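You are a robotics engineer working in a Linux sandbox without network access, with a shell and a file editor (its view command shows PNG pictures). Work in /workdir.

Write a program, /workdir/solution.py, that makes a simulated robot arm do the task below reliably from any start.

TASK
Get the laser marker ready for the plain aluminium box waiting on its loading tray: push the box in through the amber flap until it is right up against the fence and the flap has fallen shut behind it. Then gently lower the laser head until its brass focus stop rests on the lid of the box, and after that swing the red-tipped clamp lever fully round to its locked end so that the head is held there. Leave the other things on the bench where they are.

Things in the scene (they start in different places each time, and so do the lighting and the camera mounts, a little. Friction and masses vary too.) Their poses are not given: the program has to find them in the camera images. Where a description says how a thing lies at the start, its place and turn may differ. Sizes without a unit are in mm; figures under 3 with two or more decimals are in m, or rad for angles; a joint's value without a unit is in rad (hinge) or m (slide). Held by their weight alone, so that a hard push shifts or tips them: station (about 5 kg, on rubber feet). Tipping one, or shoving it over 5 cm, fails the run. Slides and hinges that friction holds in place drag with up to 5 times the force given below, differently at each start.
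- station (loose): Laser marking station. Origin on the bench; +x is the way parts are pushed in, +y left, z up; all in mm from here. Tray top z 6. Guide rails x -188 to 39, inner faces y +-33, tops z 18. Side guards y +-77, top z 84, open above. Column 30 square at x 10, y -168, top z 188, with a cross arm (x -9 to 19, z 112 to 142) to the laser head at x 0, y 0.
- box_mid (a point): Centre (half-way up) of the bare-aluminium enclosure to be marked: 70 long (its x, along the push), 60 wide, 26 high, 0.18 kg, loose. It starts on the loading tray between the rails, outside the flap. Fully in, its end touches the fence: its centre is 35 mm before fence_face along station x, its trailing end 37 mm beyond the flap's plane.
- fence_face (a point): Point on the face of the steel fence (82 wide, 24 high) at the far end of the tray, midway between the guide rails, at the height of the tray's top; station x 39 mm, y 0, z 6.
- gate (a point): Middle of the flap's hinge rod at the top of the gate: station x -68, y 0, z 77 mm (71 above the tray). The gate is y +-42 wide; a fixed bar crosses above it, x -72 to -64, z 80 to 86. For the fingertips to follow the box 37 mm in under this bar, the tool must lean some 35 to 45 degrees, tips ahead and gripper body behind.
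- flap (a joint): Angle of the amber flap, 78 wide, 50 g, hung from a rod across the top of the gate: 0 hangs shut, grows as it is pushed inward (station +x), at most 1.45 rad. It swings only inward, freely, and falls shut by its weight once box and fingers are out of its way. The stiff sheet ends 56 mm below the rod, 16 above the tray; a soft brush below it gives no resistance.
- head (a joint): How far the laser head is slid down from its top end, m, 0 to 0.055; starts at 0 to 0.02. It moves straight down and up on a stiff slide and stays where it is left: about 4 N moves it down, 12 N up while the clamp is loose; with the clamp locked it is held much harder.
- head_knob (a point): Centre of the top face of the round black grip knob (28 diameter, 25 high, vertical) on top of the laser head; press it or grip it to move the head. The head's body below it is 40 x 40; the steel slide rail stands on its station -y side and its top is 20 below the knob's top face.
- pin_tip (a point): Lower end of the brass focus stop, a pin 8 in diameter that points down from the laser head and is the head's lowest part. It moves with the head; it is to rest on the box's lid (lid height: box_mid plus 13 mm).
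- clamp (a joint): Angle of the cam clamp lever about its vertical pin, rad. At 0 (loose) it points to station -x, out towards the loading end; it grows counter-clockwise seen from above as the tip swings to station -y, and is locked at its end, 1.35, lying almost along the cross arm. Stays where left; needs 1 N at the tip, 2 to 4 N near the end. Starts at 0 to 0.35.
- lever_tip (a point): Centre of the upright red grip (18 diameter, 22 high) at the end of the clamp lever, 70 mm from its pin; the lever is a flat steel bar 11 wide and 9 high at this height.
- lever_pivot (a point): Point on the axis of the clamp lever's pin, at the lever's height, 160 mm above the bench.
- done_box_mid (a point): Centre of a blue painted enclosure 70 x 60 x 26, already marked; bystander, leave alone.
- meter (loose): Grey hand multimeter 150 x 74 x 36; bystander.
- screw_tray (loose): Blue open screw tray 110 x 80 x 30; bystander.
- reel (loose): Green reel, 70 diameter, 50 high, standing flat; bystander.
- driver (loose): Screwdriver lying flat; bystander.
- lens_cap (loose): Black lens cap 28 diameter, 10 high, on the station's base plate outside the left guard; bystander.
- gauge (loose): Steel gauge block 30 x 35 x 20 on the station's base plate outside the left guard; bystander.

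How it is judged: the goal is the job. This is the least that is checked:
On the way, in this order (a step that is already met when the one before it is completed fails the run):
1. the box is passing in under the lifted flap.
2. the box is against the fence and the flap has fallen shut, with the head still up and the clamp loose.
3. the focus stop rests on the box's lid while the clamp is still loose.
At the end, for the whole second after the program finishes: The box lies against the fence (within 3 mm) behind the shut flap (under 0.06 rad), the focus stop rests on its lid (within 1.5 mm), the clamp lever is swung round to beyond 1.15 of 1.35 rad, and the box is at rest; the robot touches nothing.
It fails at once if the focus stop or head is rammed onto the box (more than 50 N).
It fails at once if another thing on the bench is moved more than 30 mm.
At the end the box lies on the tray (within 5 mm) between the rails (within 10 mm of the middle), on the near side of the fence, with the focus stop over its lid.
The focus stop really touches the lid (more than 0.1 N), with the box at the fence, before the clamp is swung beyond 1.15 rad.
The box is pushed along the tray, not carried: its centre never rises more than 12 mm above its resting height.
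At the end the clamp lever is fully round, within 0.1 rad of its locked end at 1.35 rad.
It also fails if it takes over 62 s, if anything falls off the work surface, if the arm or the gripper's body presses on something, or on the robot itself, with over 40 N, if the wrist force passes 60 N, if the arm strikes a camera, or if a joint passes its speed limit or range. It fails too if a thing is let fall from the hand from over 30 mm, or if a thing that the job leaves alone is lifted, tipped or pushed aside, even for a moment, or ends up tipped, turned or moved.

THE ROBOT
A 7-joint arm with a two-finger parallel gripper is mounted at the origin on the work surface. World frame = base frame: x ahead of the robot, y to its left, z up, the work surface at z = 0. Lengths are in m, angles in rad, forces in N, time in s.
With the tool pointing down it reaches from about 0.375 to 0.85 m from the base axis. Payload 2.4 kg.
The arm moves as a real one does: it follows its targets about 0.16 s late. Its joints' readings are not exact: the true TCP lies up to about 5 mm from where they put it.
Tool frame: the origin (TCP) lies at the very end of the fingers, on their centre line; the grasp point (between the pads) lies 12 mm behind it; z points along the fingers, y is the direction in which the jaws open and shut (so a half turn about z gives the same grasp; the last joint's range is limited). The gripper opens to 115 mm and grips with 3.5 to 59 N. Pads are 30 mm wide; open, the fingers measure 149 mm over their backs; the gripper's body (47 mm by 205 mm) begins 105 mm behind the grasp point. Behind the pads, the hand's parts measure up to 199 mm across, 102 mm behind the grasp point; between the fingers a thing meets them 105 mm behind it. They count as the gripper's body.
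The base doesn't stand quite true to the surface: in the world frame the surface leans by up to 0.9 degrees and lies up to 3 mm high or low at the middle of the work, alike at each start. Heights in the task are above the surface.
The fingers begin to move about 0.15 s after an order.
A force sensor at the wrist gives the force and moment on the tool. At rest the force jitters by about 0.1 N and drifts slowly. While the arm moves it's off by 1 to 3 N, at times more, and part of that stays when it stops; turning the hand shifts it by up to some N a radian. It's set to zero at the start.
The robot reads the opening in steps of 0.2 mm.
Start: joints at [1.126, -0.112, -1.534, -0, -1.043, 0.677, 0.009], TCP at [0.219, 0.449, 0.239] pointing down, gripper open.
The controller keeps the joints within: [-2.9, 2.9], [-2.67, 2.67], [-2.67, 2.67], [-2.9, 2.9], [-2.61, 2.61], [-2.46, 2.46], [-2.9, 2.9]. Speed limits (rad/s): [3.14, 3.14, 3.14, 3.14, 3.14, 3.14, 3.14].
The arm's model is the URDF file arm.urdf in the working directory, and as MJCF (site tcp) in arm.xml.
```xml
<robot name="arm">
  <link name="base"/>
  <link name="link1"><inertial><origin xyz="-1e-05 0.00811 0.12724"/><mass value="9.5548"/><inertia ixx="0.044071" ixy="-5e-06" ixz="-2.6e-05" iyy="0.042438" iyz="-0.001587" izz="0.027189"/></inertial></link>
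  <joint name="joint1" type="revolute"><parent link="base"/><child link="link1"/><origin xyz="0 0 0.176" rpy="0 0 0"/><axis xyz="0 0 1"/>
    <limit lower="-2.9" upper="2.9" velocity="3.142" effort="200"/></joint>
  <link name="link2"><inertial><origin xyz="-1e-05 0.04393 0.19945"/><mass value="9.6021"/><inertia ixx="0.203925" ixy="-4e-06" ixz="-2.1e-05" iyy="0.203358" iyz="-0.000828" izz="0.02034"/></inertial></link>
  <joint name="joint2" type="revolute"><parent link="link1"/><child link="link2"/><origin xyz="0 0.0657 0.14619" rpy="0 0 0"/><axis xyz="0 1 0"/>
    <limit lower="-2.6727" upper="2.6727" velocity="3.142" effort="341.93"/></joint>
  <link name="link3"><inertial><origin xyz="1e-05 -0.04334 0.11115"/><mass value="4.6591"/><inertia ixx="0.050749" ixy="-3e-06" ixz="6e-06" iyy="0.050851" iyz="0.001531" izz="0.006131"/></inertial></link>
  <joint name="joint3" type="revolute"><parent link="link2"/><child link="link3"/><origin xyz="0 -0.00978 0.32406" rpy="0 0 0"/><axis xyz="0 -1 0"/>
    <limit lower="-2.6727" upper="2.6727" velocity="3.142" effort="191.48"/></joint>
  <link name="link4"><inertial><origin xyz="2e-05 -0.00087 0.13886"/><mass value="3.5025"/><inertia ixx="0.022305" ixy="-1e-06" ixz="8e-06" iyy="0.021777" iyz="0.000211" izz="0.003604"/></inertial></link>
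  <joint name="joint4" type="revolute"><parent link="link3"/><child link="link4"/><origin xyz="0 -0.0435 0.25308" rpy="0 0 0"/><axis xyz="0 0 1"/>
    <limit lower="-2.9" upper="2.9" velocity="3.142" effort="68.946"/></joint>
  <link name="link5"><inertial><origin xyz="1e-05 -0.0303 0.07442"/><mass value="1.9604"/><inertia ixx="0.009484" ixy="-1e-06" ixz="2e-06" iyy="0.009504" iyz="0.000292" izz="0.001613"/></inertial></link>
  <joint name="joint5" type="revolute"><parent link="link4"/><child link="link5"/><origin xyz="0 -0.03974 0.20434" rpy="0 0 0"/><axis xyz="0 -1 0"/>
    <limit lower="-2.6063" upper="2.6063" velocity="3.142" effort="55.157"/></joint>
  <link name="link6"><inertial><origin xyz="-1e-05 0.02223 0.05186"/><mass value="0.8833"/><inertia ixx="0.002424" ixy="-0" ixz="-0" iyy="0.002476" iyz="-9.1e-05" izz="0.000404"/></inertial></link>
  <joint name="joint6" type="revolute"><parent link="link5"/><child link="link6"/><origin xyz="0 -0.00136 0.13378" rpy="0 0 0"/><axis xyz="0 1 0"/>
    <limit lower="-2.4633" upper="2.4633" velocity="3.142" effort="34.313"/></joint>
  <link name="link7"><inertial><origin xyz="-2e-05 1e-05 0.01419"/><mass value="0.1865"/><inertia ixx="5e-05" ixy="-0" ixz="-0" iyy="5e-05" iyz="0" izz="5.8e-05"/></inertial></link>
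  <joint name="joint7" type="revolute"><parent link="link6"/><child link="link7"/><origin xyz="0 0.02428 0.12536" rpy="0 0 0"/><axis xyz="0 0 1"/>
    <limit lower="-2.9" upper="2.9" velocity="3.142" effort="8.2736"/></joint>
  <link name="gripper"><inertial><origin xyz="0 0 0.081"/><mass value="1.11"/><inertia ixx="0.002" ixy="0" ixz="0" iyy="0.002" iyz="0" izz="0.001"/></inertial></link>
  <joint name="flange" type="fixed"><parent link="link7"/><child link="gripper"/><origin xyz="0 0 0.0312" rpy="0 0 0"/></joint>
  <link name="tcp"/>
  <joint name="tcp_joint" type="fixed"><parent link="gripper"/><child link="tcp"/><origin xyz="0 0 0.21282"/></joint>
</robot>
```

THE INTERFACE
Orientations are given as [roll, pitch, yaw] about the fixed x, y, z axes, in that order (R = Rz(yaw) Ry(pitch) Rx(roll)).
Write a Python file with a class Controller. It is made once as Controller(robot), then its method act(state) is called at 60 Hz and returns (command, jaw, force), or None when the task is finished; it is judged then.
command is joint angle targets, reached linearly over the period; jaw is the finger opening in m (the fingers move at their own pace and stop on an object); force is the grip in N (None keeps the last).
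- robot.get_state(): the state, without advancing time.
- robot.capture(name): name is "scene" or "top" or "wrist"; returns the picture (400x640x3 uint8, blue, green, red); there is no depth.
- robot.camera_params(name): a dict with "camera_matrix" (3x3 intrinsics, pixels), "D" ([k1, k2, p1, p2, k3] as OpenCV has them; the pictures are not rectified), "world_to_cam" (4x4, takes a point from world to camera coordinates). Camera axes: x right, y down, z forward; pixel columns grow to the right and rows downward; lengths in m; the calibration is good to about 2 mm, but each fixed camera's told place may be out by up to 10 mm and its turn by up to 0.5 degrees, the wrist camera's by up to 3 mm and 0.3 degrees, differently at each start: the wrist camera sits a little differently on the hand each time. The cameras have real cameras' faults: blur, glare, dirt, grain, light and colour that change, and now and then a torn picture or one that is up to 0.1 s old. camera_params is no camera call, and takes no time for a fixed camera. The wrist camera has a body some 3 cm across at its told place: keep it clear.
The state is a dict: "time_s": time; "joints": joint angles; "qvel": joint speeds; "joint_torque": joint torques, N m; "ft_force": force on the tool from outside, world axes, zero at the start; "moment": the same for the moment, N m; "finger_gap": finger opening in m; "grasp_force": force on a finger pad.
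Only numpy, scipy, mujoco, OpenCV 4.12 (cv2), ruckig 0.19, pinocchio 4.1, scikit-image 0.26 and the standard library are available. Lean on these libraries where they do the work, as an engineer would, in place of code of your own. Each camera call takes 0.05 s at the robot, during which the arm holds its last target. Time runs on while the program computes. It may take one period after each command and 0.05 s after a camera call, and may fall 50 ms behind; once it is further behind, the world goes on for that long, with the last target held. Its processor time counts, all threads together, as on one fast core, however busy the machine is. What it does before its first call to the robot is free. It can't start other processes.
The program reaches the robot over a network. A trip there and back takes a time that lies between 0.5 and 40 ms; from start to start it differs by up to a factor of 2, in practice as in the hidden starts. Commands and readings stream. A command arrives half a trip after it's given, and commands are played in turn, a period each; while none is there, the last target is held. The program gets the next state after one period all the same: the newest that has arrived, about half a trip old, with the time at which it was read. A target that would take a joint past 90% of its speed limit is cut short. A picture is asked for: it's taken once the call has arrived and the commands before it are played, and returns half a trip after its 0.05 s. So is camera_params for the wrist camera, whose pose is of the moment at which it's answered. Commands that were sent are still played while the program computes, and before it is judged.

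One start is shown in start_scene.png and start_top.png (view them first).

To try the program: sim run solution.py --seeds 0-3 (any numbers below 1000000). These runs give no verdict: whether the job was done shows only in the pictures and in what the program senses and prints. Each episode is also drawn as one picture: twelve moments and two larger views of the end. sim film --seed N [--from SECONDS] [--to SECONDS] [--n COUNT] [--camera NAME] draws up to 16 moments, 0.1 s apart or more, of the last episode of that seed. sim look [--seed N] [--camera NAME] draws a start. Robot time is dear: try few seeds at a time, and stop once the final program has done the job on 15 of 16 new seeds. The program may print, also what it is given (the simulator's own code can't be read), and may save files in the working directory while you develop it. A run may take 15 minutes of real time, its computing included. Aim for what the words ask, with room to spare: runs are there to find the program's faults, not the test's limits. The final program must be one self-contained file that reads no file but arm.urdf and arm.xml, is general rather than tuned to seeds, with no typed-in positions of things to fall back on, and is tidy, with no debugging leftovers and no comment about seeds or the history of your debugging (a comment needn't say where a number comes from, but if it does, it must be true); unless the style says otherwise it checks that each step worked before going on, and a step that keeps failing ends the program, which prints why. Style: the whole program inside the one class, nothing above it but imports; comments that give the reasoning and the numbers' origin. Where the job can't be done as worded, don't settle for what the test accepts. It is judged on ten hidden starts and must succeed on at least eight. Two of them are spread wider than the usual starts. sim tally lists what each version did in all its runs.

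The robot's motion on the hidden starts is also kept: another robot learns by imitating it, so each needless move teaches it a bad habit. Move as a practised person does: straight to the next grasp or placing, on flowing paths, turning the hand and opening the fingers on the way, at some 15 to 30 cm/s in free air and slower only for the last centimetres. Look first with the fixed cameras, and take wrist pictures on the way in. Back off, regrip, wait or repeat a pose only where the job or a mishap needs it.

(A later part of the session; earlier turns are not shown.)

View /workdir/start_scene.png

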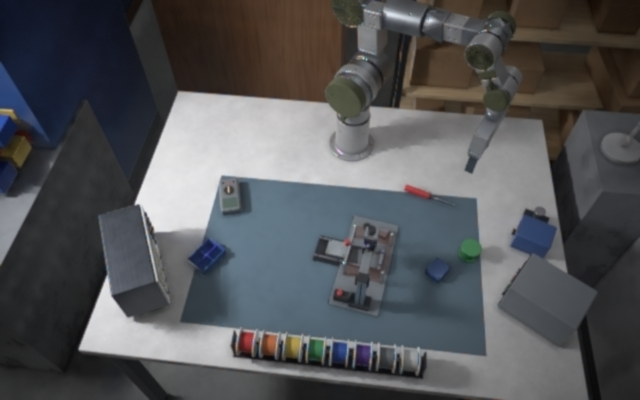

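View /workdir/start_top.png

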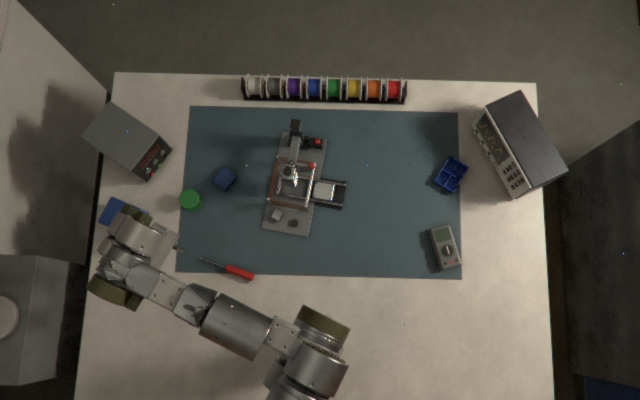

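```bash
cd /workdir; cat > dev/t5.py <<'E'
from t4 import *
E=np.array([[[-13.6, 72.1, 0.0], [-14.5, 74.5, -99.5]], [[-13.2, -72.3, 0.0], [-12.6, -74.5, -96.4]], [[-12.8, 66.5, 0.0], [-12.8, 58.8, 0.0]], [[-12.1, -57.3, 0.0], [-12.1, -66.1, 0.0]], [[12.9, 57.6, -3.1], [13.9, 57.6, -62.7]], [[13.2, -57.6, 0.6], [16.3, -57.6, -59.6]], [[11.7, 64.3, -66.0], [11.7, 56.0, -66.0]], [[-17.2, -3.5, -117.0], [-17.1, -34.5, -117.0]]])/1000
for it in range(7):
    r=[fit(im,E) for im in ims]; X=np.array([np.r_[F[:3,3],Rot.from_matrix(F[:3,:3]).as_rotvec()] for F,q in r]); Qs=np.array([q for F,q in r])
    mu=X.mean(0); print(mu*1000,X.std(0)*1000,np.sort(Qs)[[0,1,2,20]])
    Fs=[c.frame(Rot.from_rotvec(x[3:]).as_matrix(),x[:3]) for x in X-mu]
    for k,e in enumerate(E):
        t=np.linspace(.05,.95,20); P=e[0]+t[:,None]*(e[1]-e[0]); off=np.arange(-3,3.01,.05)/1000; R=[]
        for im,F,(F0,_) in zip(ims,Fs,r):
            v={**lens,'world_to_cam':F@M}
            pr=c.opponent(c.colours(cv2.GaussianBlur(im,(0,0),.8),c.project(v,P[:,None]+off[:,None]*[1,0,0])))
            R.append(off[4:-4][np.linalg.norm(pr[:,8:]-pr[:,:-8],axis=-1).argmax(1)])
        a=np.polyfit(t,np.median(R,0),1 if k in(0,1,4,5) else 0); E[k,:,0]+=np.polyval(a,[0,1])
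print(np.c_[X*1000,Qs].round(2)[:12]); print((E*1000).round(1).tolist())
out=[]
for i in (0,1,24,12):
    im=cv2.resize(ims[i],None,fx=3,fy=3,interpolation=cv2.INTER_CUBIC)
    for p in c.project({**lens,'world_to_cam':r[i][0]@M},c.sample_edges(E,.003)[0]): cv2.circle(im,tuple(np.rint(p*3+1).astype(int).tolist()),1,(0,255,0),-1)
    out.append(im[640:1120])
cv2.imwrite('pics/z.png',cv2.vconcat(out))
E
python dev/t5.py
```

View /workdir/pics/z.png

```text
[ 0.1161 -0.27   -0.7023  0.214  -2.2137 -1.3193] [0.9806 1.2847 1.4494 0.8426 0.6978 0.9276] [0.6148 0.623  0.6598 0.7869]
[-0.0116 -0.02   -0.0993  0.0498 -0.335  -0.1214] [1.0166 1.3356 1.2864 1.1777 0.9546 1.2025] [0.8525 0.8893 0.8975 0.9795]
[ 0.0177  0.0257  0.0179  0.0185  0.1286 -0.0111] [0.9997 1.3174 1.3663 1.1717 0.9442 1.2299] [0.4877 0.9098 0.918  0.9795]
[-0.023  -0.0052 -0.0688  0.0291  0.0764  0.0722] [1.0151 1.3335 1.2947 1.1808 0.9819 1.2467] [0.8238 0.9139 0.918  0.9795]
[0.0276 0.0418 0.0372 0.0616 0.1499 0.015 ] [0.9942 1.3145 1.4026 1.1402 0.9412 1.2276] [0.668  0.9098 0.918  0.9754]
[-0.0425 -0.005  -0.075   0.0808  0.1162  0.0756] [1.0102 1.3346 1.2938 1.1826 0.9896 1.2375] [0.8525 0.9057 0.9098 0.9754]
[-0.0137  0.0033 -0.0488  0.0307  0.0747  0.0385] [1.0437 1.3606 1.26   1.1507 0.9767 1.2354] [0.9057 0.9057 0.9098 0.9754]
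[[ 1.15  1.42 -0.61 -0.4  -1.55 -1.67  0.97]
 [-1.61  0.71  0.2  -1.43 -0.54 -0.04  0.91]
 [ 0.22  1.75  0.91  1.    1.13  0.97  0.99]
 [ 0.14 -0.27 -1.18 -0.33 -0.75 -1.3   0.99]
 [ 0.08 -1.72  2.51 -0.65 -0.35 -2.44  0.99]
 [ 0.74 -2.84  1.1  -0.27  0.75  1.22  0.96]
 [ 1.01  0.19 -1.99 -0.85 -0.52 -1.63  0.98]
 [-0.69 -0.32 -0.34 -1.6   0.38 -0.73  0.99]
 [-1.06  0.36 -0.31 -0.72  0.49  1.3   0.97]
 [ 1.18  0.12 -0.85  2.07  0.62 -0.22  0.97]
 [-1.62  0.89  1.96 -0.08 -1.27 -0.73  0.98]
 [ 0.8   1.71  1.61  0.84  1.18  1.08  0.93]]
[[[-15.0, 72.1, 0.0], [-14.8, 74.5, -99.5]], [[-13.3, -72.3, 0.0], [-13.3, -74.5, -96.4]], [[-12.9, 66.5, 0.0], [-12.9, 58.8, 0.0]], [[-12.7, -57.3, 0.0], [-12.7, -66.1, 0.0]], [[12.5, 57.6, -3.1], [13.3, 57.6, -62.7]], [[16.8, -57.6, 0.6], [16.9, -57.6, -59.6]], [[12.0, 64.3, -66.0], [12.0, 56.0, -66.0]], [[-17.2, -3.5, -117.0], [-17.1, -34.5, -117.0]]]
```

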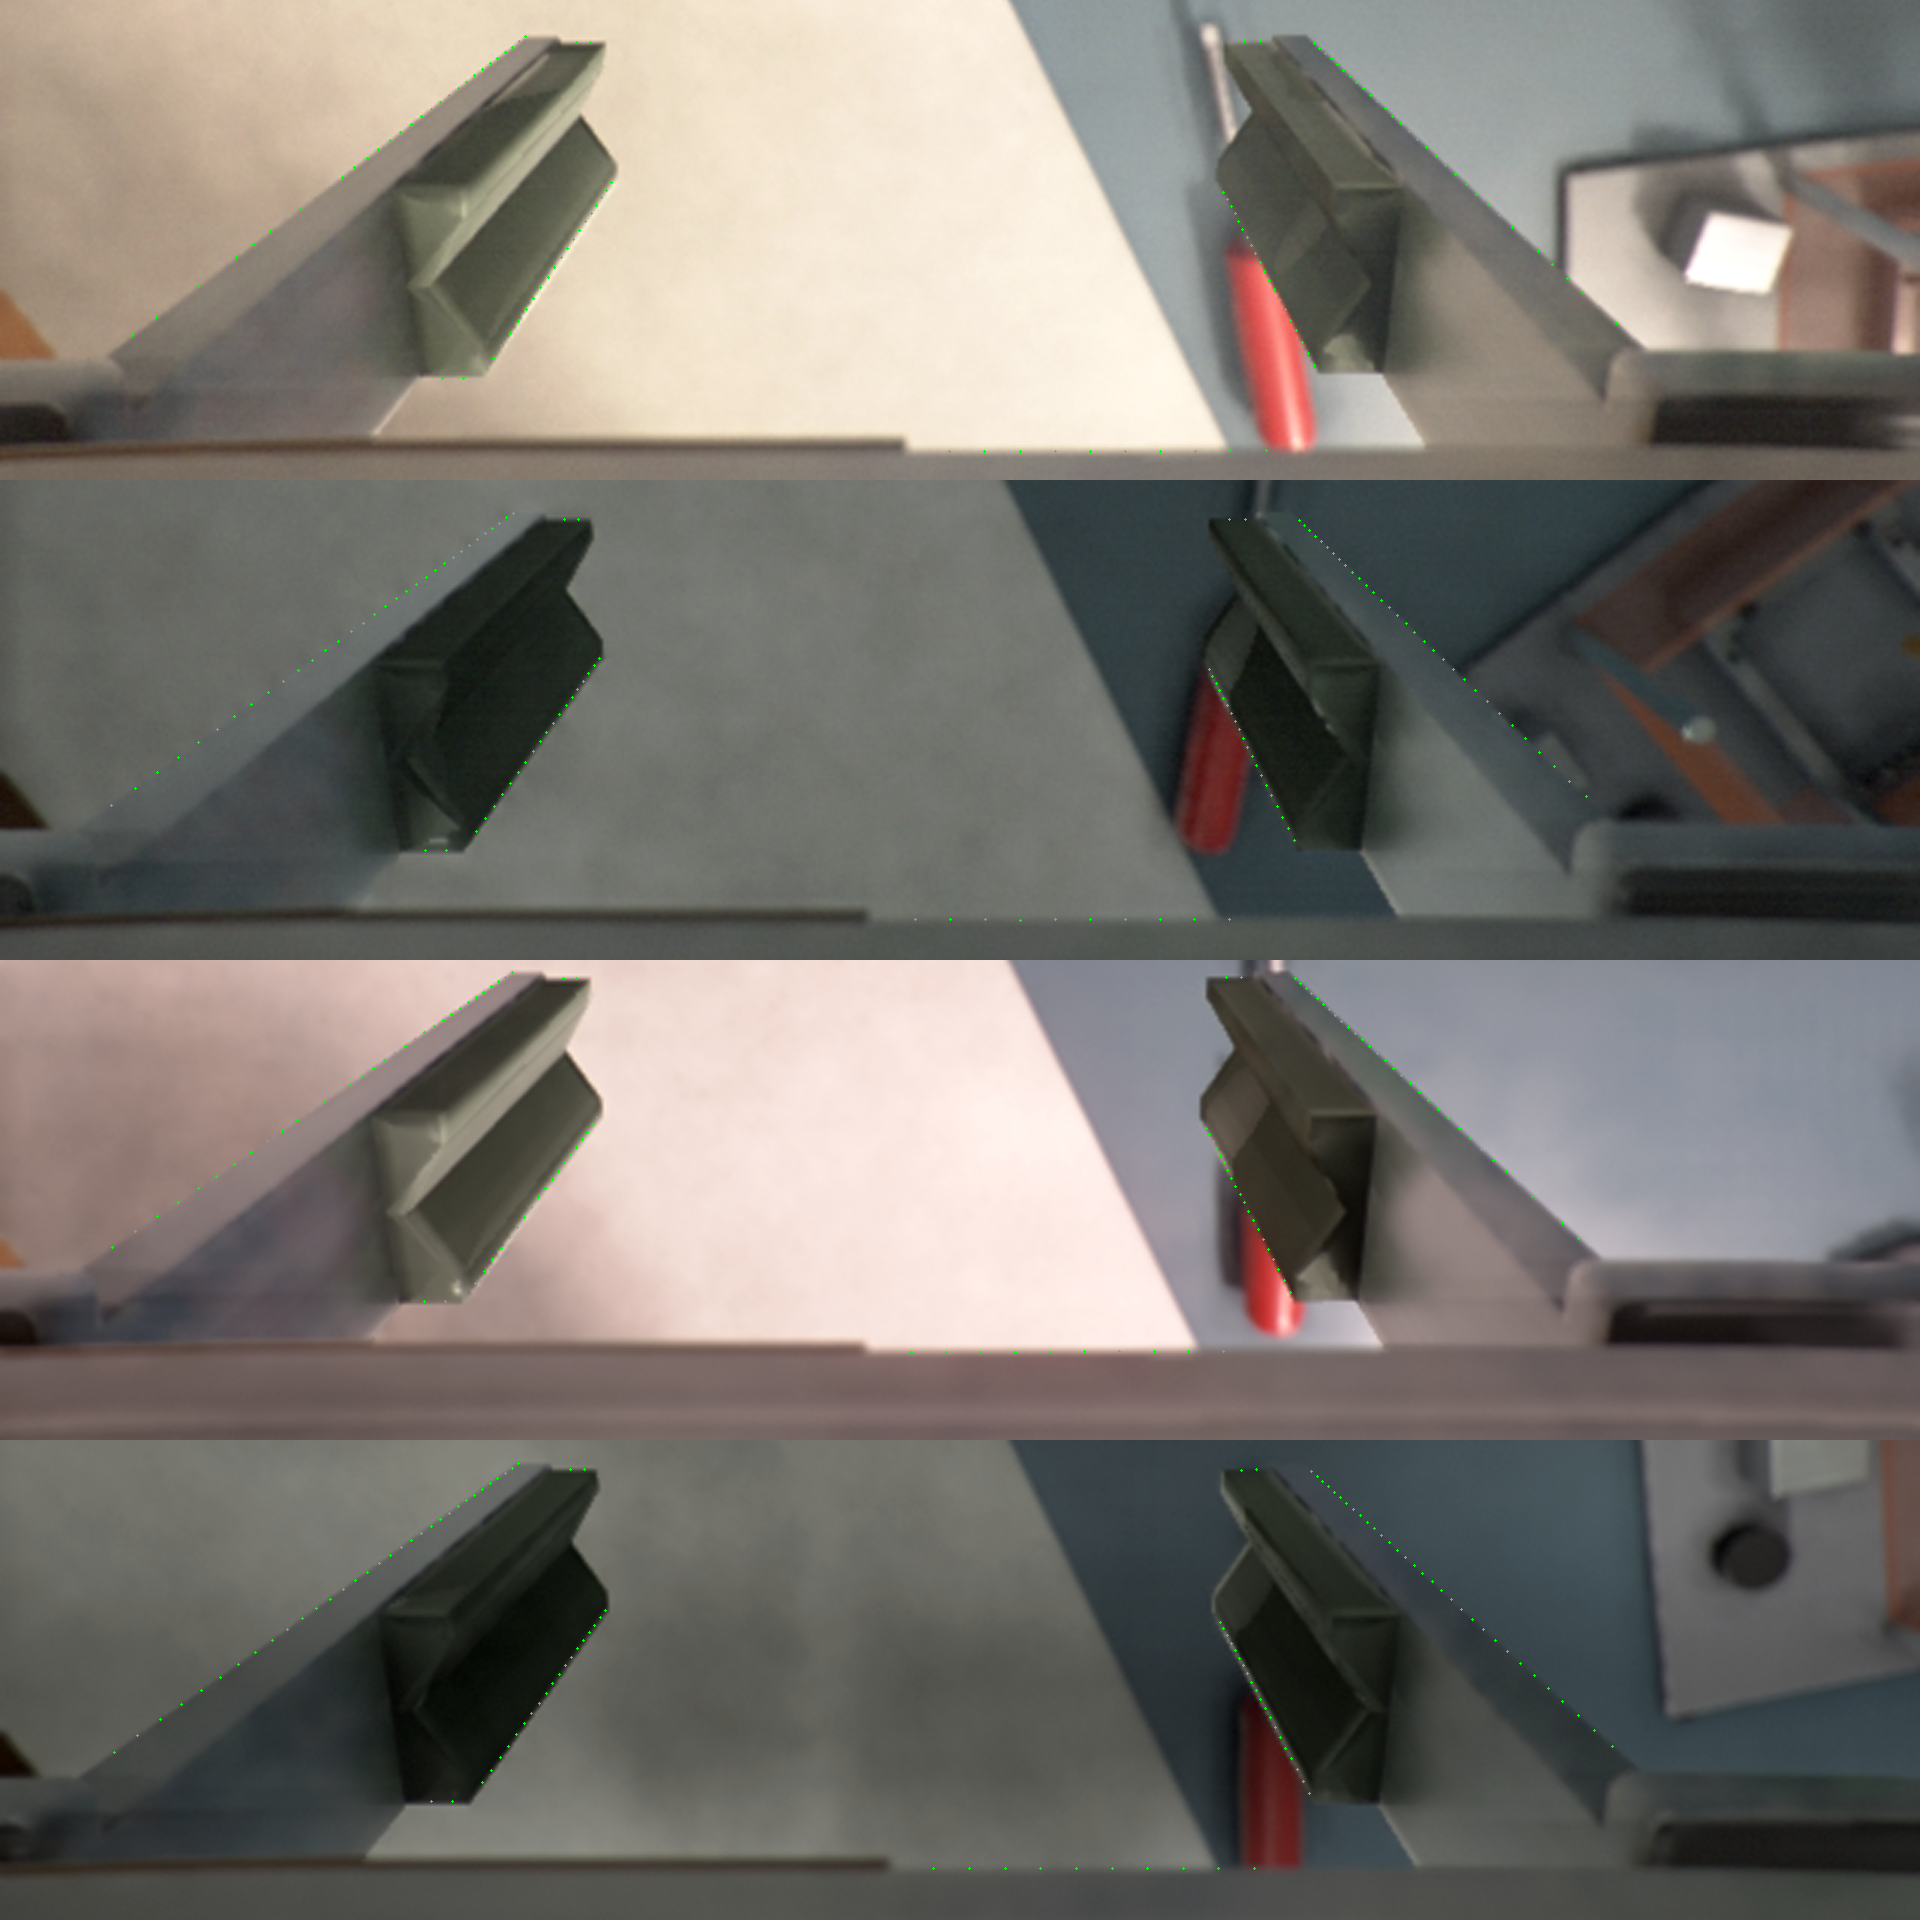

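```bash
cd /workdir; cat > solution.py <<'E'
import cv2
import mujoco
import numpy as np
from scipy import fft, ndimage, signal
from scipy.optimize import approx_fprime
from scipy.spatial.transform import Rotation


class Controller:
    """Readies the laser marker: box in, head down, clamp locked.

    All three steps are pushes with the shut fingertips, each ended by feel.
    The fixed cameras find the station roughly; one look with the wrist camera
    on the way in places it relative to the hand, which takes out most of the
    arm's own error. Every move is planned in the station's frame.

    A hand pose is (x, y, z, yaw, lean, roll) in that frame. With all angles
    zero the tool points down with the wrist camera on its +x side; lean puts
    the tips ahead and the body behind. Units are m, rad, N and s.
    """

    class Failure(Exception):
        """A step that could not be done; the message says why."""

    PERIOD = 1 / 60
    TRIES = 3

    # The station, from the task's description.
    TRAY_Z = 0.006
    LID_Z = 0.032
    BOX_LENGTH, BOX_WIDTH = 0.070, 0.060
    BOX_END_IN = 0.039 - BOX_LENGTH  # the box's trailing end when it is at the fence
    GATE_X = -0.068
    LEVER_LENGTH = 0.070
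    LEVER_Z = 0.160
    GRIP_RADIUS = 0.009
    LOCKED = 1.35

    # Measured in wrist pictures: the lever's pin, and the fingertip along tool x.
    PIVOT = np.array([0.0, -0.040])
    TIP_HALF_WIDTH = 0.014
    # The knob's top with the focus stop on a lid, measured by touch, and a height
    # that it does not exceed at the start.
    KNOB_DOWN_Z = 0.184
    KNOB_UP_Z = 0.230

    # Straight edges of the station (mm): base plate and tray as measured in wrist
    # pictures, then the guide rails and the bar over the gate.
    OUTLINE = [
        ((80, -200, 6), (80, 170, 6)), ((80, 170, 6), (-90, 170, 6)),
        ((-90, 170, 6), (-90, 54, 6)), ((-90, -54, 6), (-90, -200, 6)),
        ((-90, -200, 6), (80, -200, 6)),
        ((-189, 52, 6), (-92, 52, 6)), ((-92, -52, 6), (-189, -52, 6)),
        ((-189, -52, 6), (-189, 52, 6)),
    ]
    RAISED_EDGES = [
        ((-95, 41, 18), (-186, 41, 18)), ((-186, -41, 18), (-95, -41, 18)),
        ((-64, -70, 86), (-64, 70, 86)),
    ]
    # Boxes (mm, two corners) round what can hide those edges: head, cross arm,
    # column, stop button and the guard's four walls.
    BLOCKS = [
        ((-24, -32, 60), (24, 24, 230)), ((-11, -150, 110), (21, -30, 144)),
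        ((-12, -190, 6), (32, -140, 190)), ((-80, -184, 6), (-30, -154, 50)),
        ((-73, -82, 6), (-65, 82, 85)), ((-73, 72, 6), (69, 82, 87)),
        ((-73, -82, 6), (69, -72, 87)), ((59, -82, 6), (69, 82, 87)),
    ]
    # Outline of the open hand in the tool frame (mm), averaged over many wrist
    # pictures: the fingers' backs, the pads' tips, sides and heel, and the body.
    HAND_EDGES = [
        ((-15.0, 72.1, 0.0), (-14.8, 74.5, -99.5)), ((-13.3, -72.3, 0.0), (-13.3, -74.5, -96.4)),
        ((-12.9, 66.5, 0.0), (-12.9, 58.8, 0.0)), ((-12.7, -57.3, 0.0), (-12.7, -66.1, 0.0)),
        ((12.5, 57.6, -3.1), (13.3, 57.6, -62.7)), ((16.8, -57.6, 0.6), (16.9, -57.6, -59.6)),
        ((12.0, 64.3, -66.0), (12.0, 56.0, -66.0)), ((-17.2, -3.5, -117.0), (-17.1, -34.5, -117.0)),
    ]

    # The plan view that is searched for the station: 6 mm cells (under two pixels
    # of the fixed cameras) over the bench in front of the robot, at every yaw.
    CELL = 0.006
    PLAN_ORIGIN = np.array([0.20, -0.576])
    PLAN_SHAPE = (128, 192)
    YAWS = np.radians(np.arange(0, 360, 4))

    FREE_SPEED = 0.28
    TURN_SPEED = 1.3
    # The arm yields about 1 N/mm sideways and 4 N/mm downward and answers 0.16 s
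    # late, so meeting a stop at this speed overshoots by only a few newtons.
    CREEP_SPEED = 0.010

    # The hand tips back as it pushes, so that the wrist, which is near the end of
    # its reach, stays almost in place. At 45 degrees the 30 mm wide fingers would
    # have next to no room between tray and hinge rod; at 57 they have about 7 mm
    # to each.
    START_LEAN, END_LEAN = np.radians([30, 57])
    WRIST_DISTANCE = 0.369  # from the TCP back to joint 6, in arm.xml
    FLIP = np.diag([-1.0, 1.0, -1.0])  # the tool's axes when it points down

    def __init__(self, robot):
        self.robot = robot
        self.model = mujoco.MjModel.from_xml_path("arm.xml")
        self.data = mujoco.MjData(self.model)
        self.templates = self.outline_templates()
        self.edge_points, self.edge_tangents = self.sample_edges(self.OUTLINE + self.RAISED_EDGES, 0.004)
        self.state = None
        self.target = None  # joint angles last commanded
        self.home = None  # joint angles at the start
        self.tail = np.empty((0, 6))  # poses of the last move that are still to be played
        self.mount_fix = np.eye(4)  # from the wrist camera as told to where it really is
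        self.station = None  # the station's frame in the world
        self.skew = 0.0  # the hand's yaw during the push
        self.steps = self.job()

    def act(self, state):
        self.state = state
        try:
            next(self.steps)
        except StopIteration:
            return None
        except self.Failure as failure:
            print(f"Stopped: {failure}.")
            return None
        # The fingers shut on the way to the station, and stay shut.
        return self.target, 0.0, 20.0

    # ------------------------------------------------------------------ the job

    def job(self):
        """The whole task; yields once a period, with self.target set."""
        self.home = np.array(self.state["joints"])
        self.target = self.home.copy()
        self.mount_fix = self.find_mount()
        self.station = self.find_station()
        self.skew = self.choose_skew()
        box_end, lever = yield from self.go_and_look()
        yield from self.load_box(box_end)
        yield from self.lower_head(yaw=self.lever_pose(lever)[3])
        yield from self.lock_clamp(lever)
        print("Done: box at the fence, flap shut, head on the lid, clamp locked.")

    def choose_skew(self):
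        """The least turn of the hand off the push line that keeps the wrist in
        easy reach (the arm is straight with the wrist 0.91 m out)."""
        def strain(skew):
            tool = self.to_world(self.push_pose(self.BOX_END_IN, skew))
            radius = np.hypot(*(tool[:2, 3] - self.WRIST_DISTANCE * tool[:2, 2]))
            return max(radius - 0.84, 0.38 - radius, 0) + 0.02 * abs(skew)
        return min(np.radians(np.arange(-20, 21, 2)), key=strain)

    def go_and_look(self):
        """Fly to above the tray and place the station from there. Returns the x
        of the box's trailing end and the lever's angle."""
        # Stay above the knob until the hand is past the head. From the second pose
        # the camera sees plate, tray and lever, and the fingers hide little.
        via = self.pose(-0.090, 0.080, 0.260, self.skew, np.radians(15))
        look = self.pose(-0.190, 0.020, 0.155, self.skew, np.radians(24))
        yield from self.travel([(via, self.FREE_SPEED), (look, 0.24)], blend=0.6)
        yield from self.settle()
        fits = []
        for _ in range(2 * self.TRIES):
            view = self.view("wrist")
            station = self.fit_station(view)
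            if station is None:
                continue
            # Two pictures must agree, as one alone may be torn or stale.
            if any(np.abs(station - other)[:3, 3].max() < 0.0015 for other in fits):
                self.station = station
                box_end, lever = self.find_box(view), self.find_lever(view)
                if box_end is not None and lever is not None:
                    return box_end, lever
            fits.append(station)
        raise self.Failure("the wrist camera cannot make out the station, the box and the lever")

    def push_pose(self, box_end, skew):
        """Hand pose with the fingertips on the box's trailing end at this x."""
        lean = np.interp(box_end, [-0.150, self.BOX_END_IN - 0.015], [self.START_LEAN, self.END_LEAN])
        # The tips' lower corner runs 7 mm over the tray. Their upper corner meets
        # the box or, once that is above the lid, their end face meets its edge.
        z = self.TRAY_Z + 0.007 + self.TIP_HALF_WIDTH * np.sin(lean)
        ahead = min(self.TIP_HALF_WIDTH, (self.LID_Z - z) / np.sin(lean)) * np.cos(lean)
        ahead = ahead * np.cos(skew) + self.TIP_HALF_WIDTH * abs(np.sin(skew))
        return self.pose(box_end - ahead, 0.0, z, skew, lean)

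    def load_box(self, box_end):
        """Push the box to the fence, draw out, and see that the flap has shut."""
        goal = self.push_pose(self.BOX_END_IN, self.skew)
        for _ in range(self.TRIES):
            way = [(self.push_pose(box_end - 0.022, self.skew) + self.shift(z=0.025), 0.22),
                   (self.push_pose(box_end - 0.014, self.skew), 0.10),
                   (self.push_pose(box_end + 0.003, self.skew), 0.06)]
            way += [(self.push_pose(x, self.skew), 0.10)
                    for x in np.linspace(box_end + 0.010, self.BOX_END_IN, 10)]
            at_fence = yield from self.push_to_stop("Box", way, goal, np.array([1.0, 0, 0]), limit=22.0)
            # Draw out nearly level, as the hinge rod is close above the fingers,
            # then rise along the line of sight, which keeps the picture steady.
            lean = self.END_LEAN
            yield from self.travel([(self.hand() + self.shift(x=-0.015, z=0.003), 0.10),
                                    (self.pose(-0.105, 0, 0.045, self.skew, lean - 0.05), 0.18),
                                    (self.pose(-0.140, 0, 0.110, self.skew, lean - 0.12), 0.15)],
                                   blend=0.3, flow_on=True)
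            if at_fence and any(self.flap_is_shut(self.view("wrist")) for _ in range(self.TRIES)):
                return
            # The box lies wherever the fingers left it: start again from outside.
            box_end = min(self.stopped_at[0], self.GATE_X - 0.025)
        raise self.Failure("the box does not come to the fence with the flap shut behind it")

    def lower_head(self, yaw):
        """Press the knob down until the lid stops it; the hand turns on the way
        to the yaw that it needs for the lever."""
        goal = self.pose(0, 0, self.KNOB_DOWN_Z, yaw)
        way = [(self.pose(-0.120, 0, self.KNOB_UP_Z - 0.005, 0.55 * yaw, np.radians(17)), self.FREE_SPEED),
               (self.pose(-0.050, 0, self.KNOB_UP_Z + 0.026, 0.9 * yaw, np.radians(3)), 0.24),
               (self.pose(0, 0, self.KNOB_UP_Z + 0.018, yaw), 0.16),
               (self.pose(0, 0, self.KNOB_UP_Z, yaw), 0.08)]
        for _ in range(self.TRIES):
            # The slide may drag with 20 N, and 50 N would be ramming the box.
            if (yield from self.push_to_stop("Head", way + [(goal, 0.03)], goal, np.array([0, 0, -1.0]), limit=34.0)):
                return
            way = []
            yield from self.travel([(self.hand() + self.shift(z=0.010), 0.08)], blend=0.3)
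        yield from self.travel([(self.pose(0, 0, self.KNOB_UP_Z + 0.020, yaw), 0.10)], blend=0.3)
        raise self.Failure("the head does not stop at the height of the box's lid")

    def lever_pose(self, angle):
        """Hand pose with the fingers' flat front against the grip at this angle.
        The tips reach below the grip's middle, yet stay above the cross arm."""
        radial = -np.array([np.cos(angle), np.sin(angle)])
        tangent = np.array([np.sin(angle), -np.cos(angle)])
        x, y = self.PIVOT + self.LEVER_LENGTH * radial - (self.GRIP_RADIUS + self.TIP_HALF_WIDTH) * tangent
        return self.pose(x, y, self.LEVER_Z - 0.005, angle - np.pi / 2)

    def lock_clamp(self, lever):
        """Sweep the lever to its end, the hand turning with it, and lift away."""
        goal = self.lever_pose(self.LOCKED)
        tangent = np.array([np.sin(self.LOCKED), -np.cos(self.LOCKED), 0])
        way = [(self.hand() + self.shift(z=0.018), 0.10)]
        for _ in range(self.TRIES):
            behind = self.lever_pose(lever - 0.17)
            way += [(behind + self.shift(z=0.040), 0.18), (behind, 0.12), (self.lever_pose(lever), 0.06)]
            way += [(self.lever_pose(angle), 0.08) for angle in np.linspace(lever, self.LOCKED, 14)[1:]]
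            # Much more force at the lever's height would begin to tip the station.
            at_end = yield from self.push_to_stop("Clamp", way, goal, tangent, limit=25.0)
            clear = self.hand() - self.shift(*0.010 * tangent)
            yield from self.travel([(clear, 0.10), (clear + self.shift(x=-0.010, z=0.050), 0.16)], blend=0.3)
            yield from self.settle()
            seen = self.find_lever(self.view("wrist"))
            if seen is not None:
                print(f"Clamp: seen at {seen:.2f} rad.")
                lever = min(seen, self.LOCKED - 0.02)
            if at_end and (seen is None or seen > self.LOCKED - 0.08):
                return
            way = []
        raise self.Failure("the clamp lever does not come round to its locked end")

    # ------------------------------------------------------------------- motion

    @staticmethod
    def pose(x, y, z, yaw=0.0, lean=0.0):
        return np.array([x, y, z, yaw, lean, 0.0])

    @staticmethod
    def shift(x=0.0, y=0.0, z=0.0):
        return np.array([x, y, z, 0.0, 0.0, 0.0])

    @staticmethod
    def frame(rotation, position):
        transform = np.eye(4)
        transform[:3, :3], transform[:3, 3] = rotation, position
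        return transform

    def to_world(self, pose):
        turn = Rotation.from_euler("ZYX", pose[3:] * [1, -1, 1]).as_matrix()
        return self.station @ self.frame(turn @ self.FLIP, pose[:3])

    def to_pose(self, joints):
        local = np.linalg.solve(self.station, self.forward(joints))
        angles = Rotation.from_matrix(local[:3, :3] @ self.FLIP).as_euler("ZYX")
        return np.r_[local[:3, 3], angles * [1, -1, 1]]

    def hand(self):
        return self.to_pose(self.state["joints"])

    def force(self):
        return self.station[:3, :3].T @ self.state["ft_force"]

    def forward(self, joints):
        self.data.qpos[:] = joints
        mujoco.mj_kinematics(self.model, self.data)
        tcp = self.data.site("tcp")
        return self.frame(tcp.xmat.reshape(3, 3), tcp.xpos)

    def command(self, pose):
        """Set the joint target by damped least squares from the last one. The spare
        freedom draws elbow and wrist towards the start posture, far from their limits."""
        goal, joints = self.to_world(pose), self.target.copy()
        jacobian = np.zeros((6, 7))
        for pull in (0.03, 0.0, 0.0):
            now = self.forward(joints)
            mujoco.mj_comPos(self.model, self.data)
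            mujoco.mj_jacSite(self.model, self.data, jacobian[:3], jacobian[3:], 0)
            error = np.r_[goal[:3, 3] - now[:3, 3],
                          Rotation.from_matrix(goal[:3, :3] @ now[:3, :3].T).as_rotvec()]
            solver = jacobian.T @ np.linalg.inv(jacobian @ jacobian.T + 1e-4 * np.eye(6))
            posture = pull * np.array([0, 0, 3, 0, 1, 1, 0]) * (self.home - joints)
            joints += solver @ (error - jacobian @ posture) + posture
        low, high = self.model.jnt_range.T
        joints = np.clip(joints, low + 0.03, high - 0.03)
        if np.linalg.norm(self.forward(joints)[:3, 3] - goal[:3, 3]) > 0.003:
            raise self.Failure("the station stands out of the arm's reach")
        self.target = joints

    def trajectory(self, way, blend):
        """One pose a period along straight (pose, speed) legs. A Hann window `blend`
        seconds long rounds the corners and the changes of speed. What is left of
        the last move is laid over the start, so that the two run into each other."""
        start = self.tail[-1] if len(self.tail) else self.to_pose(self.target)
        corners = np.array([start] + [pose for pose, _ in way])
        legs = np.diff(corners, axis=0)
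        seconds = np.maximum(np.linalg.norm(legs[:, :3], axis=1) / [speed for _, speed in way],
                             np.linalg.norm(legs[:, 3:], axis=1) / self.TURN_SPEED)
        knots = np.r_[0, np.cumsum(seconds)]
        window = signal.windows.hann(round(blend / self.PERIOD))
        times = np.arange(2 * self.PERIOD - blend, knots[-1] + blend, self.PERIOD)
        poses = np.transpose([np.convolve(np.interp(times, knots, axis), window / window.sum(), "valid")
                              for axis in corners.T])
        poses[:len(self.tail)] += self.tail - start
        self.tail = self.tail[:0]
        return poses

    def travel(self, way, blend, flow_on=False):
        """Move through free air; with `flow_on`, leave the braking to the next move."""
        poses = self.trajectory(way, blend)
        if flow_on:
            poses, self.tail = np.split(poses, [-round(blend / self.PERIOD)])
        for pose in poses:
            self.command(pose)
            yield
            if np.linalg.norm(self.force()) > 40.0:
                raise self.Failure("the hand has run into something")

    def push_to_stop(self, name, way, goal, direction, limit):
        """Follow a way that ends at `goal`, and go on along `direction` until a hard
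        stop is felt. Returns whether there was one, within 8 mm of the goal.

        Friction varies too much for a fixed threshold, so a stop is known by its
        stiffness: the force grows by 5 N while the hand gains under 1.5 mm.
        """
        # Under load the hand trails its target by up to 25 mm.
        poses = self.trajectory(way + [(goal + self.shift(*0.035 * direction), way[-1][1])], blend=0.35)
        steps = np.diff(poses, axis=0)
        gains, drags = [], []
        phase, distance, felt = 0.0, np.inf, False
        while phase < len(steps):
            index = int(phase)
            self.command(poses[index] + (phase - index) * steps[index])
            yield
            self.stopped_at = self.hand()
            offset, force = (self.stopped_at - goal)[:3], self.force()
            distance = min(distance, np.linalg.norm(offset))
            gains.append(offset @ direction)
            # Joint friction can make the tips bear down on what they push, which
            # adds to its drag; that part is no sign of a stop.
            drags.append(-force @ direction - 0.3 * max(force[2], 0) * np.hypot(*direction[:2]))
            if distance < 0.015 and gains[-1] > -0.008:
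                nearby = np.array(drags)[np.abs(np.array(gains) - gains[-1]) < 0.0015][-60:]
                felt = np.mean(drags[-2:]) > nearby.min() + 5.0
            if felt or np.linalg.norm(force) > limit or (distance < 0.015 and gains[-1] > 0.008):
                break
            # Slow down by the distance that the hand itself has still to go.
            allowed = max(self.CREEP_SPEED, (distance - 0.002) / 0.5) * self.PERIOD
            phase += allowed / max(allowed, np.linalg.norm(steps[index, :3]))
        print(f"{name}: {'stop' if felt else 'no stop'} felt {gains[-1] * 1000:+.1f} mm "
              f"from the expected place, at {np.linalg.norm(force):.0f} N.")
        return felt

    def settle(self):
        """Let the arm, which runs 0.16 s late, catch up with its target."""
        for _ in range(10):
            yield

    # ------------------------------------------------------------------- vision

    def view(self, name):
        view = {"image": self.robot.capture(name), **self.robot.camera_params(name)}
        if name == "wrist":
            view["world_to_cam"] = self.mount_fix @ view["world_to_cam"]
        return view

    @staticmethod
    def project(view, points, frame):
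        """Pixels of points that are given in `frame`."""
        to_camera = view["world_to_cam"] @ frame
        local = points @ to_camera[:3, :3].T + to_camera[:3, 3]
        flat = local[..., :2] / local[..., 2:]
        # These lenses have radial distortion only.
        k1, k2, _, _, k3 = view["D"]
        r2 = np.minimum((flat ** 2).sum(-1, keepdims=True), 2.0)
        flat = flat * (1 + r2 * (k1 + r2 * (k2 + r2 * k3)))
        return flat * np.diag(view["camera_matrix"])[:2] + view["camera_matrix"][:2, 2]

    @staticmethod
    def colours(image, pixels):
        """Colours at a two-dimensional array of pixels."""
        return cv2.remap(image.astype(np.float32), pixels.astype(np.float32), None,
                         cv2.INTER_LINEAR, borderMode=cv2.BORDER_REPLICATE)

    def surface(self, view, xs, ys, zs):
        """Colours on a grid in the station's frame, flat in one of x, y and z."""
        grid = np.stack(np.meshgrid(xs, ys, zs, indexing="ij"), -1).squeeze()
        return self.colours(view["image"], self.project(view, grid, self.station))

    @staticmethod
    def opponent(bgr):
        """Brightness and two colour differences. The latter count double, as the
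        grey plate may be no brighter than the mat but is never as blue."""
        return bgr @ np.array([[1 / 3, -2, -1], [1 / 3, 0, 2], [1 / 3, 2, -1]], np.float32)

    @staticmethod
    def sample_edges(edges_mm, spacing):
        points, tangents = [], []
        for start, end in np.array(edges_mm) / 1000:
            length = np.linalg.norm(end - start)
            count = int(length / spacing)
            points.append(np.linspace(start, end, count + 2)[1:-1])
            tangents.append(np.tile((end - start) / length, (count, 1)))
        return np.vstack(points), np.vstack(tangents)

    def fit_edges(self, view, guess, points, tangents, doubt, reaches):
        """Refine a frame by moving a model's edges onto the picture's.

        `doubt` is how far the guess may be out (x, y, z and three turns), and
        `reaches` how many pixels to search in each round. Returns the frame and
        the share of the edge samples that then lie within a pixel of an edge.
        """
        image = cv2.GaussianBlur(view["image"], (0, 0), 0.8)

        def moved(change):
            return guess @ self.frame(Rotation.from_rotvec(change[3:]).as_matrix(), change[:3])

        def misses(change):
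            return ((self.project(view, points, moved(change)) - found) * normals).sum(1)

        change = np.zeros(6)
        for reach in reaches:
            pixels = self.project(view, points, moved(change))
            along = self.project(view, points + 0.001 * tangents, moved(change)) - pixels
            normals = along[:, ::-1] * [1, -1] / np.linalg.norm(along, axis=1, keepdims=True)
            offsets = np.arange(-reach, reach + 0.1, 0.25)
            profiles = self.opponent(self.colours(image, pixels[:, None] + offsets[:, None] * normals[:, None]))
            slopes = np.linalg.norm(profiles[:, 4:] - profiles[:, :-4], axis=-1)
            found = pixels + offsets[2:-2][slopes.argmax(1), None] * normals
            # Reweighted least squares. Faint edges count less, and no sample
            # counts in full, as neighbours share their errors.
            weights = 0.3 * np.minimum(slopes.max(1) / 6, 1)
            jacobian = approx_fprime(change, misses, 1e-6)
            for spread in (reach / 2, reach / 4, reach / 8 + 0.4):
                miss = misses(change)
                trust = weights / (1 + (miss / spread) ** 2)
                change = change - np.linalg.solve(jacobian.T * trust @ jacobian + np.diag(doubt ** -2),
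                                                  jacobian.T @ (trust * miss) + change / doubt ** 2)
        return moved(change), np.mean(np.abs(misses(change)) < 1.0)

    def find_mount(self):
        """Correction to the wrist camera's told pose, from where it sees the open
        hand. Should the hand not show clearly, the told pose is good enough."""
        for _ in range(self.TRIES):
            view = self.view("wrist")
            mount = view["world_to_cam"] @ self.forward(self.home)
            points, tangents = self.sample_edges(self.HAND_EDGES, 0.0015)
            # The told pose is good to 3 mm and 0.3 degrees.
            fix, share = self.fit_edges(
                {**view, "world_to_cam": np.eye(4)}, np.eye(4), points @ mount[:3, :3].T + mount[:3, 3],
                tangents @ mount[:3, :3].T, np.repeat([0.002, 0.003], 3), reaches=(14, 7, 3, 2))
            if share > 0.8:
                return fix
        return np.eye(4)

    def outline_templates(self):
        """Spectra of the station's outline at each yaw. An edge is coded by twice
        its normal's angle, so that it matches whichever side is the brighter."""
        points, tangents = self.sample_edges(self.OUTLINE, 0.001)
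        points, normals = points[:, 0] + 1j * points[:, 1], 1j * tangents[:, 0] - tangents[:, 1]
        spectra = []
        for turn in np.exp(1j * self.YAWS):
            cells = points * turn / self.CELL
            template = np.zeros(self.PLAN_SHAPE, np.complex64)
            np.add.at(template, (np.rint(cells.real).astype(int), np.rint(cells.imag).astype(int)),
                      (normals * turn) ** 2 / len(points))
            spectra.append(fft.fft2(template).conj())
        return np.array(spectra)

    def outline_scores(self, view, turns):
        """How well the outline matches a picture, from -1 to 1: one plan view for
        each of these indices into YAWS."""
        cells = np.moveaxis(np.indices(self.PLAN_SHAPE), 0, -1) * self.CELL + self.PLAN_ORIGIN
        pixels = self.project(view, np.dstack([cells, np.full(self.PLAN_SHAPE, self.TRAY_Z)]), np.eye(4))
        pixels_per_cell = np.median(np.linalg.norm(np.diff(pixels[:, pixels.shape[1] // 2], axis=0), axis=1))
        image = cv2.GaussianBlur(view["image"], (0, 0), min(0.6 * pixels_per_cell, 3.0))
        plan = self.opponent(self.colours(image, pixels))
        gradient = np.gradient(plan, axis=0) + 1j * np.gradient(plan, axis=1)
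        # Any edge well above the picture's grain counts alike, faint or strong.
        power = (np.abs(gradient) ** 2).sum(-1)
        field = (gradient ** 2).sum(-1) / (power + 2 * np.median(power) + 4)
        spectrum = fft.fft2(field.astype(np.complex64))
        return np.array([fft.ifft2(self.templates[turn] * spectrum).real.copy() for turn in turns])

    @staticmethod
    def peak_near(scores, cell, reach):
        """Plan view and cell of the best score within `reach` cells of `cell`."""
        low = np.maximum(np.rint(cell).astype(int) - reach, 0)
        part = scores[:, low[0]:low[0] + 2 * reach + 1, low[1]:low[1] + 2 * reach + 1]
        index, *offset = np.unravel_index(part.argmax(), part.shape)
        return index, low + offset

    def flat_frame(self, turn, cell):
        return self.frame(Rotation.from_euler("z", self.YAWS[turn]).as_matrix(),
                          np.r_[self.PLAN_ORIGIN + self.CELL * cell, 0])

    def find_station(self):
        """Rough frame of the station: where both fixed cameras see its outline."""
        # Each camera's told pose may put the station some 2 cm (3 cells) out.
        slack = np.ones((7, 7), np.uint8)
        for _ in range(self.TRIES):
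            views = [self.view(name) for name in ("top", "scene")]
            top, scene = (self.outline_scores(view, range(len(self.YAWS))) for view in views)
            both = np.array([cv2.dilate(a, slack) + cv2.dilate(b, slack) for a, b in zip(top, scene)]) / 2
            turn, *cell = np.unravel_index(both.argmax(), both.shape)
            if both.max() > 0.3:
                peaks = [self.peak_near(scores[[turn]], cell, 3)[1] for scores in (top, scene)]
                return self.flat_frame(turn, np.mean(peaks, axis=0))
        raise self.Failure("the fixed cameras do not show the station")

    def visible(self, view, station, points):
        """Which points are in a wrist picture, hidden by neither station nor hand."""
        eye = np.linalg.inv(view["world_to_cam"] @ station)[:3, 3]
        crossings = (np.array(self.BLOCKS) / 1000 - points[:, None, None]) / (eye - points)[:, None, None]
        enter, leave = crossings.min(2).max(-1), crossings.max(2).min(-1)
        hidden = ((enter < leave) & (leave > 0.02)).any(1)
        # The shut fingers reach up to row 215, and the hand's body to row 320.
        u, v = self.project(view, points, station).T
        fingers = (v > 215) & (np.abs(u - 305) < 45 + 0.3 * (v - 215))
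        return ~hidden & ~fingers & (u > 8) & (u < 632) & (v > 8) & (v < 320)

    def fit_station(self, view):
        """Frame of the station from a wrist picture, or None if it fits badly."""
        yaw = np.arctan2(self.station[1, 0], self.station[0, 0])
        turns = (round(yaw / self.YAWS[1]) + np.arange(-2, 3)) % len(self.YAWS)
        index, cell = self.peak_near(self.outline_scores(view, turns),
                                     (self.station[:2, 3] - self.PLAN_ORIGIN) / self.CELL, 7)
        guess = self.flat_frame(turns[index], cell)
        seen = self.visible(view, guess, self.edge_points)
        # The guess is good to about 1 cm and 2 degrees, and the bench is near level.
        doubt = np.array([0.01, 0.01, 0.01, 0.002, 0.002, 0.04])
        station, share = self.fit_edges(view, guess, self.edge_points[seen], self.edge_tangents[seen],
                                        doubt, reaches=(10, 5, 3))
        return station if share > 0.5 else None

    def find_box(self, view):
        """Station x of the box's trailing end, or None: the lid is the bright
        stretch, one box long, on the dark tray."""
        step = 0.001
        xs = np.arange(-0.195, self.GATE_X + 0.002, step)
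        lid = self.surface(view, xs, np.linspace(-0.4, 0.4, 13) * self.BOX_WIDTH, self.LID_Z)
        slope = ndimage.gaussian_filter1d(np.median(lid.mean(-1), axis=1), 1.5, order=1)
        length = round(self.BOX_LENGTH / step)
        scores = slope[:-length] - slope[length:]
        return xs[scores.argmax()] if scores.max() > 3 else None

    def find_lever(self, view):
        """Angle of the clamp lever, or None: where on its circle the picture is red."""
        angles = np.arange(-0.2, self.LOCKED + 0.2, 0.005)
        centres = self.PIVOT - self.LEVER_LENGTH * np.c_[np.cos(angles), np.sin(angles)]
        disc = np.mgrid[-1:1:15j, -1:1:15j].reshape(2, -1).T
        disc = self.GRIP_RADIUS * disc[np.linalg.norm(disc, axis=1) <= 1]
        points = np.insert(centres[:, None] + disc, 2, self.LEVER_Z, axis=2)
        blue, green, red = self.colours(view["image"], self.project(view, points, self.station)).T
        # The amber guards have more green than blue, the red grip has not.
        redness = np.clip((red - 2 * green + np.minimum(blue, green)) / (red + 20), 0, 0.3).mean(0)
        if redness.max() < 0.1:
            return None
        return np.average(angles, weights=np.maximum(redness - 0.8 * redness.max(), 0))

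    def flap_is_shut(self, view):
        """Whether the gate's lower half shows amber. A flap that rests on the box
        leaves the bare tray in sight there, as grey as the plate beside it."""
        def amber(patch):
            return np.median((patch[..., 2] - patch[..., 0]) / (patch[..., 2] + patch[..., 0] + 10))
        gate = self.surface(view, self.GATE_X, np.linspace(-0.03, 0.03, 21), np.linspace(0.034, 0.048, 8))
        plate = self.surface(view, np.linspace(-0.08, -0.04, 9), np.linspace(-0.135, -0.105, 9), self.TRAY_Z)
        return amber(gate) > amber(plate) + 0.12
E
cat > dev/wrap.py <<'E'

_Base=Controller
import pickle, time, types
class Controller(_Base):
    def __init__(s, robot):
        s.log=[]; s.views=[]
        super().__init__(robot)
    def view(s,name):
        v=super().view(name); s.views.append((name,len(s.log),dict(v),s.station,s.state['joints'])); return v
    def fit_edges(s,*a,**k):
        r=super().fit_edges(*a,**k); s.shares=getattr(s,'shares',[])+[round(float(r[1]),2)]; return r
    def load_box(s,b): s.box=b; return super().load_box(b)
    def lock_clamp(s,b): s.lever=b; return super().lock_clamp(b)
    def act(s, st):
        try: r=super().act(st)
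        except Exception:
            import traceback; print(traceback.format_exc()); r=None
        s.log.append((st['time_s'],np.array(st['joints']),np.array(st['ft_force']),s.target.copy(),np.array(st['moment'])))
        if r is None:
            keep={k:v for k,v in s.__dict__.items() if k in ('log','views','station','lever','box','skew','shares','mount_fix')}
            fn='/workdir/data/run_%d.pkl'%(time.time_ns()//1000000)
            pickle.dump(keep,open(fn,'wb'))
            print({k:np.round(keep[k],3).tolist() for k in ('lever','box','skew','shares') if keep.get(k) is not None}, s.station[:3,3].round(4), Rotation.from_matrix(s.station[:3,:3]).as_euler('xyz',degrees=True).round(2).tolist(), len(s.views))
        return r
E
cat > dev/t2.py <<'E'
# kinematic dry run over a spread of station poses: reach, joint speeds, clearances
from t1 import *
import itertools,io,contextlib
boxes=np.array([((-24,-32,60),(24,24,230)),((-11,-150,110),(21,-30,144)),((-12,-190,6),(32,-140,190)),((-72,-80,74),(-64,80,86)),((-72,72,0),(69,82,86)),((-72,-82,0),(69,-72,86)),((-80,-75,149),(10,-30,171))])/1000
def pts(h):
    g=lambda x,y,z,n=12:np.array(list(itertools.product(np.linspace(-x,x,3),np.linspace(-y,y,9),np.linspace(*z,n))))
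    return g(.014,.017+h,(0,-.114),30), np.vstack([g(.024,.103,(-.114,-.213)),g(.018,.018,(-.175,-.21))+[-.075,-.008,0]])
def dist(P): return np.linalg.norm(np.maximum(np.maximum(boxes[:,0]-P[:,None],P[:,None]-boxes[:,1]),0),axis=-1).min(0)
for X,Y,yaw in list(itertools.product((.46,.68),(-.11,.23),(58,120)))+[(.56,.06,90),(.65,-.06,108),(.67,-.08,115)]:
    c.station=S=c.frame(Rot.from_euler('z',yaw,degrees=True).as_matrix(),[X,Y,0]); c.target=q0.copy(); c.home=q0.copy(); c.skew=c.choose_skew(); c.tail=c.tail[:0]
    c.flap_is_shut=lambda v:True; c.fit_station=lambda v:S; c.find_box=lambda v:-.165; c.find_lever=lambda v:1.35; c.view=lambda n:0
    Q=[q0]*10;out=[]
    try:
      for k,g in enumerate((c.go_and_look,lambda:c.load_box(-.165),lambda:c.lower_head(-1.47),lambda:c.lock_clamp(.1))):
        c.state=dict(joints=Q[-10],ft_force=np.zeros(3)); D=[];n=0
        goal,dr=[(None,None),(c.push_pose(-.031,c.skew),[1,0,0]),(c.pose(0,0,c.KNOB_DOWN_Z),[0,0,-1]),(c.lever_pose(1.35),[.976,-.219,0])][k]
        with contextlib.redirect_stdout(io.StringIO()):
            for _ in g():
                Q.append(c.target); n+=1; f=np.zeros(3)
                if k:
                    o=(c.to_pose(Q[-10])-goal)[:3]
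                    if np.linalg.norm(o)<.01 and o@dr>-.001: f=-10*S[:3,:3]@dr
                c.state=dict(joints=Q[-10],ft_force=f)
                if n%4==0:
                    T=np.linalg.solve(S,fk(c.target))
                    d_=[dist(P@T[:3,:3].T+T[:3,3]) for P in pts(.058*max(0,1-len(Q)/100))]
                    if k==2 and np.hypot(*T[:2,3])<.01: d_[0][0]=1
                    D.append(d_)
        D=np.array(D).min(0)*1000; out.append('%.1fs f%.0f b%.0f'%(n/60,D[0].min() if k<3 else D[0,1:-1].min(),D[1].min()))
    except c.Failure as e: out.append(str(e))
    Q=np.array(Q); print(X,Y,yaw,round(np.degrees(c.skew)),out,'\n   ',Q.min(0).round(2),Q.max(0).round(2),(np.abs(np.diff(Q,axis=0)).max(0)*60).round(1))
E
python dev/t2.py
```

```text
0.46 -0.11 58 0 ['3.6s f72 b139', '4.5s f7 b50', '4.0s f19 b68', '4.2s f14 b39'] 
    [-1.25 -0.78 -1.96 -0.   -1.37  0.29 -2.42] [ 1.13  0.43 -1.45  0.78 -0.95  0.68  0.26] [1.3 1.5 0.9 1.  0.3 0.7 2.4]
0.46 -0.11 120 0 ['4.0s f27 b132', '4.5s f7 b50', '4.0s f19 b68', '4.2s f14 b39'] 
    [-0.7  -0.59 -1.86 -0.   -1.29  0.54 -2.7 ] [ 1.13  1.04 -0.74  0.42 -0.59  1.62  0.01] [1.  1.4 1.3 0.6 0.4 1.2 1.8]
0.46 0.23 58 20 ['2.4s f69 b134', '4.5s f5 b34', '4.2s f19 b67', '4.2s f14 b39'] 
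    [-0.72 -0.87 -2.31 -0.09 -1.5  -0.05 -2.38] [ 1.13  0.21 -1.47  0.94 -0.97  0.68  1.  ] [2.1 1.7 1.  1.6 0.4 0.9 3.3]
0.46 0.23 120 0 ['2.9s f45 b129', '4.5s f7 b50', '4.0s f19 b68', '4.2s f14 b39'] 
    [-0.3  -0.39 -1.73 -0.   -1.17  0.54 -2.42] [ 1.13  0.73 -1.22  0.69 -0.84  1.    0.01] [1.  1.4 1.1 0.8 0.3 0.9 2.1]
0.68 -0.11 58 0 ['3.9s f75 b149', '4.5s f7 b50', '4.0s f19 b68', '4.2s f14 b39'] 
    [-0.91 -0.45 -1.78 -0.01 -1.19  0.41 -2.17] [ 1.13  0.69 -0.87  0.95 -0.5   1.15  0.37] [0.8 1.3 0.9 1.1 0.3 1.  2.2]
0.68 -0.11 120 -20 ['4.3s f50 b132', "the station stands out of the arm's reach"] 
    [-0.51 -0.38 -1.73 -0.   -1.17  0.57 -2.17] [ 1.13  1.42  0.02  0.38 -0.01  1.99  0.01] [0.8 1.7 2.1 0.2 1.  1.4 1. ]
0.68 0.23 58 0 ['3.0s f77 b157', '4.5s f7 b50', '4.0s f19 b68', '4.2s f14 b39'] 
    [-0.48 -0.23 -1.98 -0.06 -1.06  0.01 -2.15] [ 1.13  0.62 -0.94  1.24 -0.53  1.1   0.88] [1.2 1.1 1.1 1.8 0.5 1.2 3.1]
0.68 0.23 120 -4 ['3.4s f63 b135', '4.5s f7 b46', '4.0s f19 b67', '4.2s f14 b39'] 
    [-0.2  -0.2  -1.6  -0.   -1.06  0.62 -2.17] [ 1.13  1.27 -0.43  0.81 -0.31  1.67  0.01] [0.7 1.8 1.9 0.9 0.5 1.5 1.8]
0.56 0.06 90 0 ['3.4s f67 b134', '4.5s f7 b50', '4.0s f19 b68', '4.2s f14 b39'] 
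    [-0.68 -0.47 -1.79 -0.   -1.2   0.49 -2.34] [ 1.13  0.7  -1.19  0.78 -0.75  0.89  0.06] [0.9 1.4 1.  0.9 0.2 0.9 2.1]
0.65 -0.06 108 -4 ['4.0s f59 b132', '4.5s f7 b46', '4.0s f19 b67', '4.2s f14 b39'] 
    [-0.58 -0.4  -1.74 -0.   -1.18  0.56 -2.32] [ 1.13  1.3  -0.37  0.71 -0.29  1.82  0.01] [0.8 1.8 2.1 0.7 0.5 1.6 1.8]
0.67 -0.08 115 -18 ['4.2s f54 b132', '4.5s f6 b35', '3.8s f19 b67', '4.2s f14 b39'] 
    [-0.59 -0.38 -1.73 -0.   -1.17  0.56 -2.24] [ 1.13  1.36 -0.25  0.76 -0.2   1.86  0.01] [0.8 2.1 2.3 0.9 0.6 1.7 1.7]
```

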